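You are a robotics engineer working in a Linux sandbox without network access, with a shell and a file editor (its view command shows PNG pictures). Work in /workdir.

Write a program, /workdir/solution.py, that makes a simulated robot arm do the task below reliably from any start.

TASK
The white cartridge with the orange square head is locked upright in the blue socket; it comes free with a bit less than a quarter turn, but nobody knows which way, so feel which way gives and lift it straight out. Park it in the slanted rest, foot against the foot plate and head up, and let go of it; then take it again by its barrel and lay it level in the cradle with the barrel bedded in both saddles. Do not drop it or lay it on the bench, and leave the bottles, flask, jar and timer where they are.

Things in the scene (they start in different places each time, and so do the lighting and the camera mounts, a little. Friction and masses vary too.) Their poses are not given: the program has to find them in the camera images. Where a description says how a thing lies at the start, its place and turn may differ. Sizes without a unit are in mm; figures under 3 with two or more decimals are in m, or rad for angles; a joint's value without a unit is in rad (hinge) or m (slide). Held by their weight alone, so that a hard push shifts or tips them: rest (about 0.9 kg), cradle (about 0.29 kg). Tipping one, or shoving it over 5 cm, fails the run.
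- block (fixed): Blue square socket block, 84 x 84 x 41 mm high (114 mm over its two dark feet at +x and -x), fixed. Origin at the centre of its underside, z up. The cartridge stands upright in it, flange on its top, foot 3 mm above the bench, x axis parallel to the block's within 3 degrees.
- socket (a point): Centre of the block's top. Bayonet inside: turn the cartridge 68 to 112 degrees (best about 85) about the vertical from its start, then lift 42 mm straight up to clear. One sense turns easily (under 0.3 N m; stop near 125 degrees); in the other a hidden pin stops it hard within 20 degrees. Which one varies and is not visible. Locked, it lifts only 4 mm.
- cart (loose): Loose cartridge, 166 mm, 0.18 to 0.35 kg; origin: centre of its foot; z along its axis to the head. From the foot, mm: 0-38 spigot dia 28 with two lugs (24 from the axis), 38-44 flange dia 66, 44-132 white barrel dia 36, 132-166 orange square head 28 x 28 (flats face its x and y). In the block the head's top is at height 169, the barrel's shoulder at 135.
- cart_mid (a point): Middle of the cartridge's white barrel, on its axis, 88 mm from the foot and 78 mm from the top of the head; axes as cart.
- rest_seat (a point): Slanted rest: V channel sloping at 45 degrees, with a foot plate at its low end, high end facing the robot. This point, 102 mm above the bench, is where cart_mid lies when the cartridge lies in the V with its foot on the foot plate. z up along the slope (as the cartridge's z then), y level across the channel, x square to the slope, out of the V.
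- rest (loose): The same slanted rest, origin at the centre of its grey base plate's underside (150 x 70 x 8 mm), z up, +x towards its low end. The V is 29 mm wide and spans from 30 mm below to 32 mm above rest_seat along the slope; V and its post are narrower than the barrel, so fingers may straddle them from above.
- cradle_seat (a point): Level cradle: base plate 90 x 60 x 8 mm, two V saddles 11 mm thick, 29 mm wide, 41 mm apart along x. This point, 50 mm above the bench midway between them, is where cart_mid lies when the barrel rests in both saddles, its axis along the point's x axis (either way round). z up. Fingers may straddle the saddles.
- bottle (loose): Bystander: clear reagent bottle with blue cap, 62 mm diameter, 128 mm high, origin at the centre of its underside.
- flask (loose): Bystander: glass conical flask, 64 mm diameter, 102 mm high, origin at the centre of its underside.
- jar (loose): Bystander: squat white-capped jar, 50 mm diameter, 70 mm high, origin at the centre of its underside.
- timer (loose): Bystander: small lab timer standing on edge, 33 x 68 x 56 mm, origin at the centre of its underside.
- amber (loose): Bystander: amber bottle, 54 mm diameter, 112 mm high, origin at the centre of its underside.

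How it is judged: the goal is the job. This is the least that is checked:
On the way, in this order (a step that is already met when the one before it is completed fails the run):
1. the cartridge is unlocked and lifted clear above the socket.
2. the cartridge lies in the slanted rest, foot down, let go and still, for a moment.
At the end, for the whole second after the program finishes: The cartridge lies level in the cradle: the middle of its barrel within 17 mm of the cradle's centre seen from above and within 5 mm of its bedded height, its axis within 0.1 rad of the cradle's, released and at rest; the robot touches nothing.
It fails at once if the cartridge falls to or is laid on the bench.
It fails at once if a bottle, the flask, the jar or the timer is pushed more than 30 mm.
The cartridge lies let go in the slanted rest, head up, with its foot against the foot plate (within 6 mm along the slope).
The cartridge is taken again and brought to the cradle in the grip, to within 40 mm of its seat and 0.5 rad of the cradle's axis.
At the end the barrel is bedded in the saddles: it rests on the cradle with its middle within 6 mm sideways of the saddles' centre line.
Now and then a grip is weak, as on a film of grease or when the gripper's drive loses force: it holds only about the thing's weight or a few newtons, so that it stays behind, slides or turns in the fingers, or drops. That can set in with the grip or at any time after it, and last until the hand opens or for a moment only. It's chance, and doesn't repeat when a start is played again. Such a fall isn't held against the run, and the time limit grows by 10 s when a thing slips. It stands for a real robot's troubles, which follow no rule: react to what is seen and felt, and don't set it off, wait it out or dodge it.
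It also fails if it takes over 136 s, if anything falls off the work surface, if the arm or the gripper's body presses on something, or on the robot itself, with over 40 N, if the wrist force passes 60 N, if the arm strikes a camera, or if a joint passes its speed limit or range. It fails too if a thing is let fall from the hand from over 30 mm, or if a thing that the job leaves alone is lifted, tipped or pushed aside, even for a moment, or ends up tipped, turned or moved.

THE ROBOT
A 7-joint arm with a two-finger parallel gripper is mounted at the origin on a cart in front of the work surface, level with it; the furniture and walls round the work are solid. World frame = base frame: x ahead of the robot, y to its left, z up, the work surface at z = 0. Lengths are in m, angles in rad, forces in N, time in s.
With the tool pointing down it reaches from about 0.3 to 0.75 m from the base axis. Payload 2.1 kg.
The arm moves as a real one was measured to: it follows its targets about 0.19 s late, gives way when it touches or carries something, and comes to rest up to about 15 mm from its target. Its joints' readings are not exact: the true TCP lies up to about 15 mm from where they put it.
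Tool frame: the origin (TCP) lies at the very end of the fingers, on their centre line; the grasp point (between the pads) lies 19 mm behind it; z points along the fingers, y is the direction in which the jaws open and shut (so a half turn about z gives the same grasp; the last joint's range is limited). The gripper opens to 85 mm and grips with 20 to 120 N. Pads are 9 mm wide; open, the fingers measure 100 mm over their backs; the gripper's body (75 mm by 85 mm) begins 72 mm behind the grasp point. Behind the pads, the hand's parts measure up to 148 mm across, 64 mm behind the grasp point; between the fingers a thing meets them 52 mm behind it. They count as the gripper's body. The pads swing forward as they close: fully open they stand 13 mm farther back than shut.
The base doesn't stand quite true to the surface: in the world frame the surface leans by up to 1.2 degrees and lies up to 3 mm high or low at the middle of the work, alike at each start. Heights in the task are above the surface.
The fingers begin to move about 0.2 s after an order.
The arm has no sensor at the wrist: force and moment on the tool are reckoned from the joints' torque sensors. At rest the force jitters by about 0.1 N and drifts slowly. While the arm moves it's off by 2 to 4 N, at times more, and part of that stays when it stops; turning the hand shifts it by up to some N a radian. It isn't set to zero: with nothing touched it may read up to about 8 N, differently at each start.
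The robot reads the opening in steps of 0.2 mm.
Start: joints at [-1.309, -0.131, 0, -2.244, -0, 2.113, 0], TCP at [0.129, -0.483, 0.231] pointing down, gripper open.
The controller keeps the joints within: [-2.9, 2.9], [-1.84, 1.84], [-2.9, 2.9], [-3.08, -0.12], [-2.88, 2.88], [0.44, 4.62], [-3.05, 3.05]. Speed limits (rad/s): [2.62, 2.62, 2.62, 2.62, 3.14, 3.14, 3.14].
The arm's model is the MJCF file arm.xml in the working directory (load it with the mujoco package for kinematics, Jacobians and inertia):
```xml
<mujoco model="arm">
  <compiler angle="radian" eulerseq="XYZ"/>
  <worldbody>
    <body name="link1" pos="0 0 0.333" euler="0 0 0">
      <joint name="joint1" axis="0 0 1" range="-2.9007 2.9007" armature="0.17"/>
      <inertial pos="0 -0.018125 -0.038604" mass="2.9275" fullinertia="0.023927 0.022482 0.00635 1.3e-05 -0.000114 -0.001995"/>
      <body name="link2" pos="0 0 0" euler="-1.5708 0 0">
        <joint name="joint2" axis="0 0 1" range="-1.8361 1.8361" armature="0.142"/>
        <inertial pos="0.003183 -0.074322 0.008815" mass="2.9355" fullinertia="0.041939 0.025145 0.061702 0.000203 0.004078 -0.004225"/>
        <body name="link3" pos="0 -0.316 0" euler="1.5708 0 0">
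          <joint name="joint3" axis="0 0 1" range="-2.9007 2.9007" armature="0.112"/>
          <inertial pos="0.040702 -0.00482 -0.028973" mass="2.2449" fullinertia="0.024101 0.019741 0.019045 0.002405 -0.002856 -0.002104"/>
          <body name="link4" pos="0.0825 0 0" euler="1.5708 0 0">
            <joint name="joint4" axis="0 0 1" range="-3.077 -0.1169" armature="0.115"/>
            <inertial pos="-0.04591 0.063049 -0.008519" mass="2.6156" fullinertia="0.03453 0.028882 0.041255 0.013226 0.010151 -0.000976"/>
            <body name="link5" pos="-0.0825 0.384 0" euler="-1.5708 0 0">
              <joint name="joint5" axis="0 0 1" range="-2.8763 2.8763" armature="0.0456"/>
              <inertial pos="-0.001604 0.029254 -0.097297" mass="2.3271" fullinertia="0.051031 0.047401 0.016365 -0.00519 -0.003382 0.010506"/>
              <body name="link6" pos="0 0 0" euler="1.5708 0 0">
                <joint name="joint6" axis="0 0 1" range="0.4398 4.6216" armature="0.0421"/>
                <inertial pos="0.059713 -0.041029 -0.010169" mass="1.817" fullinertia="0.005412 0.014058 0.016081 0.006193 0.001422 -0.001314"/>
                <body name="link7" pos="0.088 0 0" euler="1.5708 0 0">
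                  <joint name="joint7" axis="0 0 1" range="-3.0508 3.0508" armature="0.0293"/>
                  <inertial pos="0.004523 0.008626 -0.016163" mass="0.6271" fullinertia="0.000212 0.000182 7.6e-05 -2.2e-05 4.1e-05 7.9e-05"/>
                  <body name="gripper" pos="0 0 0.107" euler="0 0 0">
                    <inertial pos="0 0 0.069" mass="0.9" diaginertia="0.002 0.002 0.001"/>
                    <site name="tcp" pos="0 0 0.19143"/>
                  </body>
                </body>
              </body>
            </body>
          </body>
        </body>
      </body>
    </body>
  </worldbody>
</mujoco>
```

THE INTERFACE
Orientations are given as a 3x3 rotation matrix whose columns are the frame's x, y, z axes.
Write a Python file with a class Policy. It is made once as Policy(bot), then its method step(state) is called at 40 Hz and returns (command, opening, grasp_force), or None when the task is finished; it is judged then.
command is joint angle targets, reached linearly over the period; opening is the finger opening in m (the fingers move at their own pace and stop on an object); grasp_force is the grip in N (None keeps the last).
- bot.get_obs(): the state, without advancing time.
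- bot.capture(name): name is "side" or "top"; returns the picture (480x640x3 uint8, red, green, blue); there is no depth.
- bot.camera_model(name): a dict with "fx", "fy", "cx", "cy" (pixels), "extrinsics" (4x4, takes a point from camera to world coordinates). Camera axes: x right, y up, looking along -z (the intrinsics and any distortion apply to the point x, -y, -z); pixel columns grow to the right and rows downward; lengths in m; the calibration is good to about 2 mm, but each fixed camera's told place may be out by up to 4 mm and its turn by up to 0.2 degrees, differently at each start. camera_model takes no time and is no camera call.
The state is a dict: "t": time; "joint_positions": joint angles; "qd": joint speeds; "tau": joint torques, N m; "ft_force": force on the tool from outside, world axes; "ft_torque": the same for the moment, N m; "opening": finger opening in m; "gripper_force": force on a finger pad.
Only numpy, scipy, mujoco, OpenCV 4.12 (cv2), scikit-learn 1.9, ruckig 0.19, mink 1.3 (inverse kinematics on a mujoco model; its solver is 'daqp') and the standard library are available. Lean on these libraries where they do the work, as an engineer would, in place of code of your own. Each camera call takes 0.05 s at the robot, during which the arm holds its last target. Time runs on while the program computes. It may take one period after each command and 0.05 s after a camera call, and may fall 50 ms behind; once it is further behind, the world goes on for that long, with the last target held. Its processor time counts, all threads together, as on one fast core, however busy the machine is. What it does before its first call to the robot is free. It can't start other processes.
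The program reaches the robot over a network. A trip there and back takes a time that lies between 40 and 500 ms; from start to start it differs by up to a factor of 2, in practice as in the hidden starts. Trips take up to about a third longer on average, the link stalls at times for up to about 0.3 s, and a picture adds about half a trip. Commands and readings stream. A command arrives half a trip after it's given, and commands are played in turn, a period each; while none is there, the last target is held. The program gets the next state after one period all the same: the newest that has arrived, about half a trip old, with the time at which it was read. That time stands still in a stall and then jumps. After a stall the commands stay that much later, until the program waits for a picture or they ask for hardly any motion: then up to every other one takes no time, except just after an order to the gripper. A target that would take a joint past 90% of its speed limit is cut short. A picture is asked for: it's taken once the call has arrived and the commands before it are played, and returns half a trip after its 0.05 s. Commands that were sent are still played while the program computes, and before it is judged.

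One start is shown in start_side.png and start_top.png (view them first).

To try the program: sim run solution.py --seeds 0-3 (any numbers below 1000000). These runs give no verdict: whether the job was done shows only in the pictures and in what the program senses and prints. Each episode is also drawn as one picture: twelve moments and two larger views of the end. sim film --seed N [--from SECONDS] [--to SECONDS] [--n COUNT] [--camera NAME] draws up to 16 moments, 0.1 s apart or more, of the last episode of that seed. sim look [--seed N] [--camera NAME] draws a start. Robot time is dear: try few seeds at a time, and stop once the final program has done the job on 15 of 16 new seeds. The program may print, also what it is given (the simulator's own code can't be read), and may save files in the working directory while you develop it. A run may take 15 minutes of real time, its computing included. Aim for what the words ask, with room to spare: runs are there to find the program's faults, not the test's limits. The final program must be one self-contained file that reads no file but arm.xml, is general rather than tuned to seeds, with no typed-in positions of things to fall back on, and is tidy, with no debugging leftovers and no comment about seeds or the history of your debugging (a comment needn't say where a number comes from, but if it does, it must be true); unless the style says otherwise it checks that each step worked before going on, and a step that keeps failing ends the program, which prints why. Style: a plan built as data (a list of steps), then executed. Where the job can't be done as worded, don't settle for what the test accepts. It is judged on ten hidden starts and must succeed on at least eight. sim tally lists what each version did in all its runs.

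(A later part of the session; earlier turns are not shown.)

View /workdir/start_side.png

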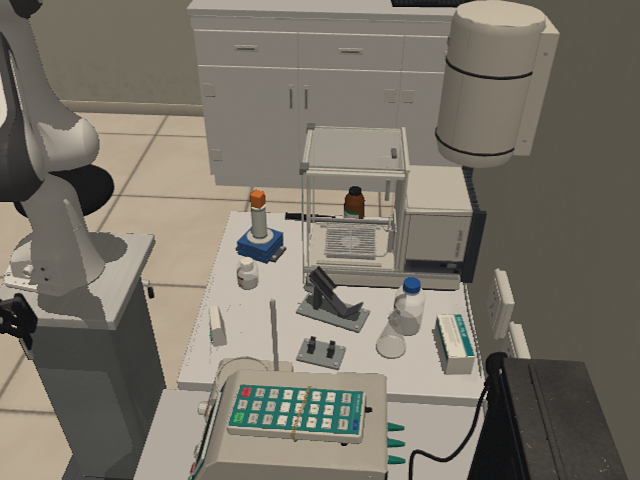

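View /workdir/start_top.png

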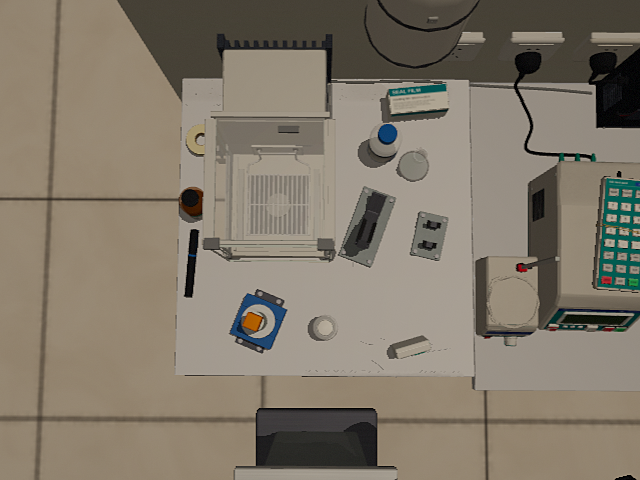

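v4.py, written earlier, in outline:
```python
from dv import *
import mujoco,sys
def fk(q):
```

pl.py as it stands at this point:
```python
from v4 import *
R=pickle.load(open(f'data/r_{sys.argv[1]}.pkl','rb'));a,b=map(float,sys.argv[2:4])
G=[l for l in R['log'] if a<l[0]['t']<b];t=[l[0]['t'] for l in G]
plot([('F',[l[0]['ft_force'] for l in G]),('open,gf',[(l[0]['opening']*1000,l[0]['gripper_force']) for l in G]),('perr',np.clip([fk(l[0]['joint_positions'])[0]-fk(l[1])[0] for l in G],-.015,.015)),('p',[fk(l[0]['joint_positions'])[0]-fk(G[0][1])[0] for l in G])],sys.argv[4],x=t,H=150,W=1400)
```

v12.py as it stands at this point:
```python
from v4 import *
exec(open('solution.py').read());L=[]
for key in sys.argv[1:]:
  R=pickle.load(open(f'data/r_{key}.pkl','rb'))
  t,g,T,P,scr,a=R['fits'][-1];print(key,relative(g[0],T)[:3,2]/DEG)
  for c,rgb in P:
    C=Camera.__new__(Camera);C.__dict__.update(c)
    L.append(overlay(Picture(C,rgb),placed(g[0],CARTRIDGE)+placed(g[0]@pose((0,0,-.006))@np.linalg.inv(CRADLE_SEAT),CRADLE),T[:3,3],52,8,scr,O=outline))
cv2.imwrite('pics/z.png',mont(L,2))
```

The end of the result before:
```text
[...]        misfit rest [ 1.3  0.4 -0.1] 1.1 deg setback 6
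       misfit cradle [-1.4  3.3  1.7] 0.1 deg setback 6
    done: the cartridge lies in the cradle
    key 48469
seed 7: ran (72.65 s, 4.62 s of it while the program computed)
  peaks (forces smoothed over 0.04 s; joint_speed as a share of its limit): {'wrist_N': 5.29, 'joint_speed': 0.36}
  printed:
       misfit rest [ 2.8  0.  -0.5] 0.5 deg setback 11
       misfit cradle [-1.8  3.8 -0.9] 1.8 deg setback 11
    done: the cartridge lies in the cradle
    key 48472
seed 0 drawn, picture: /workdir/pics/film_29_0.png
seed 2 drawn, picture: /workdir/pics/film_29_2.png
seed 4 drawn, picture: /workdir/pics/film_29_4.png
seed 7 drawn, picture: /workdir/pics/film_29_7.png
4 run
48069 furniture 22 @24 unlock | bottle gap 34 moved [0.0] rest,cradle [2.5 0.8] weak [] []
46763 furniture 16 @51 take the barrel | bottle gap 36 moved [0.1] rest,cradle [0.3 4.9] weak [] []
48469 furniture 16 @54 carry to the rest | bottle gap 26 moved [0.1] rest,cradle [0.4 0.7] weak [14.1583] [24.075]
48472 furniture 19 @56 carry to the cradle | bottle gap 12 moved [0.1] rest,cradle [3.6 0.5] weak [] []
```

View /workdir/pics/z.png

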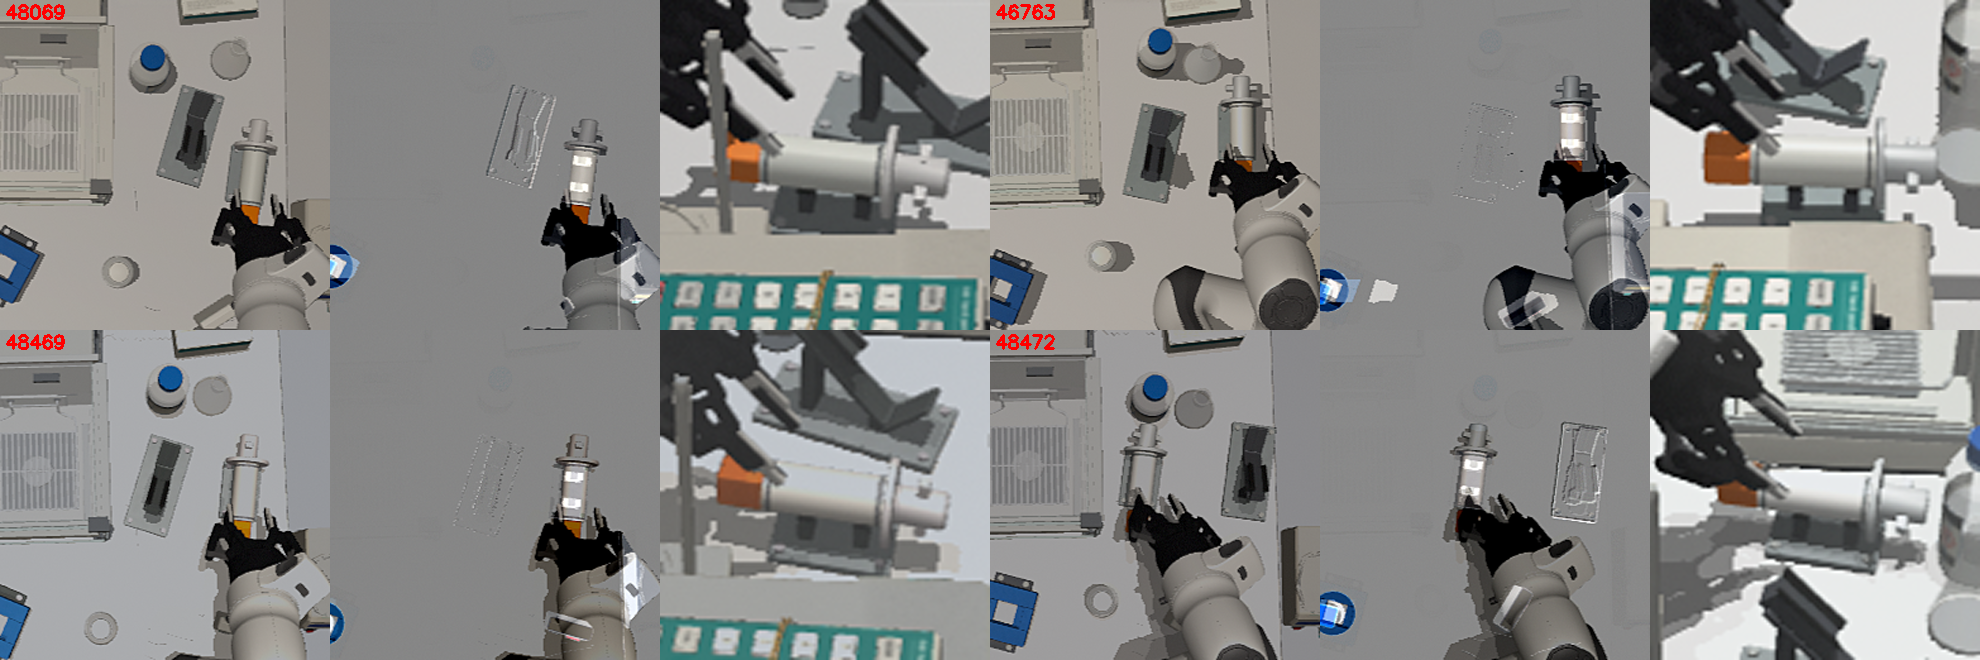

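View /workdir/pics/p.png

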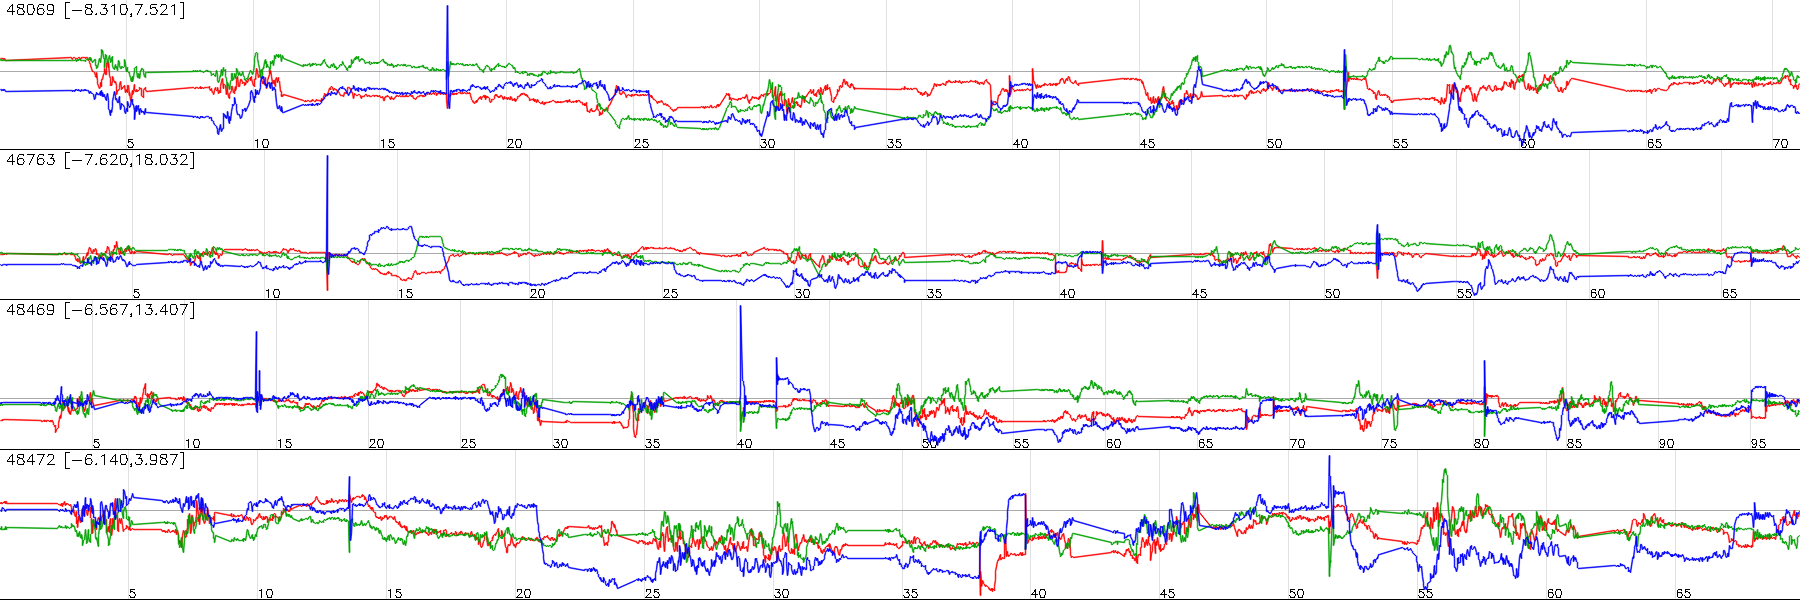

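```bash
cd /workdir; sed -n '/STEP take the head/,/STEP carry to the rest/p' data/r_48469.txt | sed 's/\[0. 0. 0.\]//'; for k in 48469 48472 46763; do sed -n '/STEP carry to the cradle/,$p' data/r_$k.txt; done; cat > v12.py <<'E'
from v4 import *
exec(open('solution.py').read());L=[]
for key in sys.argv[1:]:
  R=pickle.load(open(f'data/r_{key}.pkl','rb'))
  t,g,T,P,scr,a=R['fits'][-1];print(key,relative(g[0],T)[:3,2]/DEG)
  for U in (g[0],T):
   for c,rgb in P:
    C=Camera.__new__(Camera);C.__dict__.update(c)
    L.append(overlay(Picture(C,rgb),placed(U,CARTRIDGE)+placed(R['fix']['cradle'],CRADLE),T[:3,3],50,5,scr,O=outline))
cv2.imwrite('pics/z.png',mont(L,4))
E
python v12.py 48469 48472 46763; python pl.py 48469 12 48 pics/p.png
```

View /workdir/pics/z.png

View /workdir/pics/p.png

```text
   6.3 STEP take the head
   6.3    choose 0.34 -0.13 -0.00 -2.48 -0.00 2.36 0.75 z [  -0.   -0. -100.] clear 78
   6.3    route len 0.95 clear 60
   9.2    fit hand 1 [0.  1.3 2.1]  0.56
  11.8    at rest [ 0.2 -1.  -1.1] [-0.1  0.  -0.1] W [-0.7 -0.1  0.2  0.   0.2 -0. ]
  12.4    at rest [ 0.3 -1.  -1. ] [-0.1  0.  -0.1] W [-0.7 -0.1  0.1  0.   0.1 -0. ]
  13.1    at rest [ 0.7 -0.1  0.7] [-0.  -0.2 -0. ] W [-0.9 -0.3  0.  -0.   0.2  0. ]
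  14.1    held [ 0.3 -0.  53.5] [   0.1   -0.1 -100. ] open 25.3 F 70 twist 0
  14.1 STEP unlock
  18.3    at rest [-0.6 -0.7  1.4] [ 0.  -0.  -0.1] W [ 0.1 -0.9  0.1 -0.3  0.1  0. ]
  21.2    at rest [-0.7 -0.8  1.2] [ 0.1  0.1 -0.2] W [ 1.1  0.8 -0.4 -0.  -0.2  0.1]
  21.2    held [ 0.3 -0.  53.5] [   0.1   -0.1 -100. ] open 27.8 F 7 twist 87
  21.2 STEP lift out of the socket
  23.3    fit hand 1 [-0.6  0.2  0.4]  0.57
  23.3 >>> 23.3 s, lift out of the socket: bad grip: the fingers are 0 mm apart, not 28 mm
  23.3 STEP recover
  24.1    at rest [0.6 0.2 0.9] [ 0.  -0.1 -0. ] W [ 1.   1.1  0.1  0.1 -0.1  0.1]
  26.3    route len 1.79 clear 60
  32.2    fit cart 2 [-1.9 -1.5  1. ] [0.3 1.9 0. ] 0.67
  32.2    fit cart 2 [0.1 0.2 0.3] [-0.2  0.2 -0. ] 0.67
  32.2    fit cart 2 [-9.  13.9 -7.8] [ 5.9  5.9 -1.3] 0.52
  32.2    fit cart 2 [-0.7  1.2 -0.9] [ 0.1  0.5 -0.2] 0.50
  32.2    fit cart 2 [ 4.7 15.7 -7.2] [ 8.4 -5.   1.8] 0.52
  32.2    fit cart 2 [ 0.   1.1 -0.6] [ 0.6 -0.6  0.2] 0.49
  32.2    fit cart 2 [-19.7   6.   -6.9] [-1.3 14.  -4. ] 0.51
  32.2    fit cart 2 [-0.7 -0.1 -1. ] [-0.5  1.7 -0.6] 0.49
  32.2    head agreement 0.95
  32.2 STEP take the head
  32.2    choose 0.34 -0.13 -0.00 -2.48 -0.00 2.36 0.75 z [  -0.2    0.1 -100. ] clear 78
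  32.2    route len 1.70 clear 82
  36.7    fit hand 1 [0.3 0.3 0.5]  0.55
  39.4    at rest [ 0.  -0.3 -1. ] [-0.2  0.  -0.3] W [-0.5 -0.5 -0.7 -0.1  0.1  0. ]
  42.2    held [-1.  -1.5 51.3] [   0.2    0.3 -100. ] open 25.5 F 72 twist 90
  42.2 STEP unlock
  43.4    at rest [ 0.6 -2.3 -0.6] [-0.2 -0.1  0.2] W [-0.2 -1.3  1.1 -0.4  0.1  0.1]
  43.4    held [-1.  -1.5 51.3] [   0.2    0.3 -100. ] open 25.5 F 72 twist 88
  43.4 STEP lift out of the socket
  45.7    fit hand 1 [-0.6 -0.4 -0.4]  0.55
  45.7    fit cart 1 [0.3 0.1 2.3] [-0.1  0.1  0. ] 0.54
  45.7    fit cart 1 [ 0.  0. -0.] [-0. -0.  0.] 0.51
  45.7    head agreement 0.96
  47.1    held [-0.8 -0.3 49.1] [   0.3   -0.2 -100. ] open 25.5 F 71 twist 88
  47.1 STEP carry to the rest
  83.0 STEP carry to the cradle
  83.0    choose -0.78 0.58 0.28 -2.29 -0.43 3.53 -0.02 z [ 64.7  -7.6 -75.8] clear 37
  83.0    route len 3.02 clear 29
  90.2    fit hand 1 [-2.3 -0.3 -0.2] [0. 0. 0.] 0.65
  90.2    fit hand 1 [ 0.8 -1.3 -1.3] [0. 0. 0.] 0.55
  90.2    fit cart 2 [ 0.4 -0.2  3.4] [-0.  -0.   0.1] 0.56
  90.2    fit cart 2 [-1.   0.1 -0.4] [-0.  -0.2  0. ] 0.56
  90.2    head agreement 0.92
  91.3    held [ -1.7   0.1 -17.4] [-76.1   0.1 -64.9] open 32.7 F 70 twist 88
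  91.3 STEP set down in the cradle
  93.2    at rest [-0.3  0.4  0.3] [-0.   0.2  0. ] W [-2.3 -1.1 -2.1  0.   1.7 -0.2]
  95.2    at rest [-0.3 -0.2  2. ] [-0.1  0.1 -0. ] W [-2.5 -0.2  1.3  0.1  1.2 -0.1]
  95.2    held [ -1.7   0.1 -17.4] [-76.1   0.1 -64.9] open 32.7 F 71 twist 88
  95.2    misfit cradle [ 1.  -0.2  0.3] 0.1 deg setback 6
  95.2 STEP let go in the cradle
  97.3 STEP check the cradle
  98.9    fit cart 2 [-0.9  3.5 -1.5] [-0.  -0.3  0.1] 0.50
  98.9    fit cart 2 [-0.4 -0.   0.2] [ 0.   0.3 -0.1] 0.48
  98.9    fit cart 2 [-0.6  3.3 -2.1] [-0.  -0.2  0.4] 0.49
  98.9    fit cart 2 [-0.4  0.2  0. ] [ 0.   0.1 -0.2] 0.48
  98.9    head agreement 0.97
  98.9 >>>    misfit cradle [-1.4  3.3  1.7] 0.1 deg setback 6
  98.9 >>> done: the cartridge lies in the cradle
  54.0 STEP carry to the cradle
  54.0    choose -0.79 0.65 0.39 -2.29 -0.72 3.58 0.49 z [ 67.5  17.3 -71.7] clear 23
  54.0    route len 4.02 clear 15
  62.1    fit hand 1 [-0.7 -0.7 -0. ] [0. 0. 0.] 0.56
  62.1    fit hand 1 [-0.3 -2.  -2.4] [0. 0. 0.] 0.66
  62.1    fit cart 2 [-2.4  0.9 -1.6] [-0.3 -2.2 -0.8] 0.53
  62.1    fit cart 2 [-0.1  0.1 -0.2] [-0.1 -0.3 -0.1] 0.52
  62.1    fit cart 2 [ 0.  -0.1  0.5] [0.2 1.3 0.4] 0.44
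  62.1    fit cart 2 [ 0.5 -0.2  0.4] [0.1 0.5 0.2] 0.42
  62.1    head agreement 0.54
  63.0    held [-11.1   0.1 -18.3] [-79.7   0.  -60.4] open 32.5 F 71 twist 87
  63.0 STEP set down in the cradle
  64.8    at rest [-1.3 -0.7 -1.4] [-0.4  0.5  0. ] W [-1.  -0.9 -3.1 -0.4  1.5 -0.1]
  65.6    at rest [-0.3 -0.5 -0.1] [-0.2  0.2 -0. ] W [-1.3 -1.2 -3.6 -0.5  1.6 -0.1]
  67.4    at rest [-0.1  0.   0.9] [-0.1  0.   0.1] W [-2.5 -1.4 -0.5 -0.3  1.1 -0. ]
  67.4    held [-11.1   0.1 -18.3] [-79.7   0.  -60.4] open 32.5 F 71 twist 87
  67.4    misfit cradle [-0.1 -0.   0.1] 0.1 deg setback 11
  67.4 STEP let go in the cradle
  69.5 STEP check the cradle
  70.8    fit cart 2 [-0.1  3.9 -2.2] [-0.2 -1.5  1.3] 0.50
  70.8    fit cart 2 [ 1.5 -0.3  0.4] [0.  0.3 0. ] 0.48
  70.8    fit cart 2 [-0.   0.2  0.6] [-0.2 -1.2  0.5] 0.49
  70.8    fit cart 2 [ 0.9 -0.1  0.4] [-0.  -0.1  0.3] 0.50
  70.8    head agreement 0.90
  70.8 >>>    misfit cradle [-1.8  3.8 -0.9] 1.8 deg setback 11
  70.8 >>> done: the cartridge lies in the cradle
  54.4 STEP carry to the cradle
  54.4    choose -0.93 0.69 0.47 -2.13 -0.32 3.39 -0.29 z [ 64.4  -3.6 -76.4] clear 52
  54.4    route len 2.56 clear 30
  60.6    fit hand 1 [-0.7  0.6 -0.2] [0. 0. 0.] 0.66
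  60.6    fit hand 1 [-0.  -0.8 -0.8] [0. 0. 0.] 0.59
  60.6    fit cart 2 [-1.7  0.6  0. ] [-0.1 -2.1  0.2] 0.53
  60.6    fit cart 2 [1.2 0.  0.4] [ 0.   0.5 -0. ] 0.53
  60.6    head agreement 0.97
  61.8    held [ -2.8  -0.5 -15.9] [-78.2   0.3 -62.3] open 32.7 F 70 twist -87
  61.8 STEP set down in the cradle
  63.6    at rest [-0.6  0.3  0.4] [-0.1  0.2  0. ] W [ 0.3  0.7 -3.8  0.2  1.3 -0. ]
  65.5    at rest [-0.9  0.4  2.5] [-0.1  0.1  0. ] W [-1.4  1.1 -0.2  0.3  1.   0.1]
  65.5    held [ -2.8  -0.5 -15.9] [-78.2   0.3 -62.3] open 32.7 F 70 twist -87
  65.5    misfit cradle [1.5 0.4 0.9] 0.1 deg setback 6
  65.5 STEP let go in the cradle
  67.5 STEP check the cradle
  68.9    fit cart 2 [-3.5  2.9  0.9] [-0.1 -2.1 -0.7] 0.47
  68.9    fit cart 2 [ 1.6 -0.2  0.4] [0.  0.3 0. ] 0.47
  68.9    fit cart 2 [-1.6  2.3 -0. ] [-0.  -1.3 -1.1] 0.48
  68.9    fit cart 2 [0.2 0.  0.5] [0.  0.3 0. ] 0.48
  68.9    head agreement 0.96
  68.9 >>>    misfit cradle [1.3 2.6 1.9] 2.0 deg setback 6
  68.9 >>> done: the cartridge lies in the cradle
48469 [ 0.0548 -0.0397 57.2957]
48472 [-1.1527 -1.3428 57.2684]
46763 [-1.8771  0.6714 57.2611]
```

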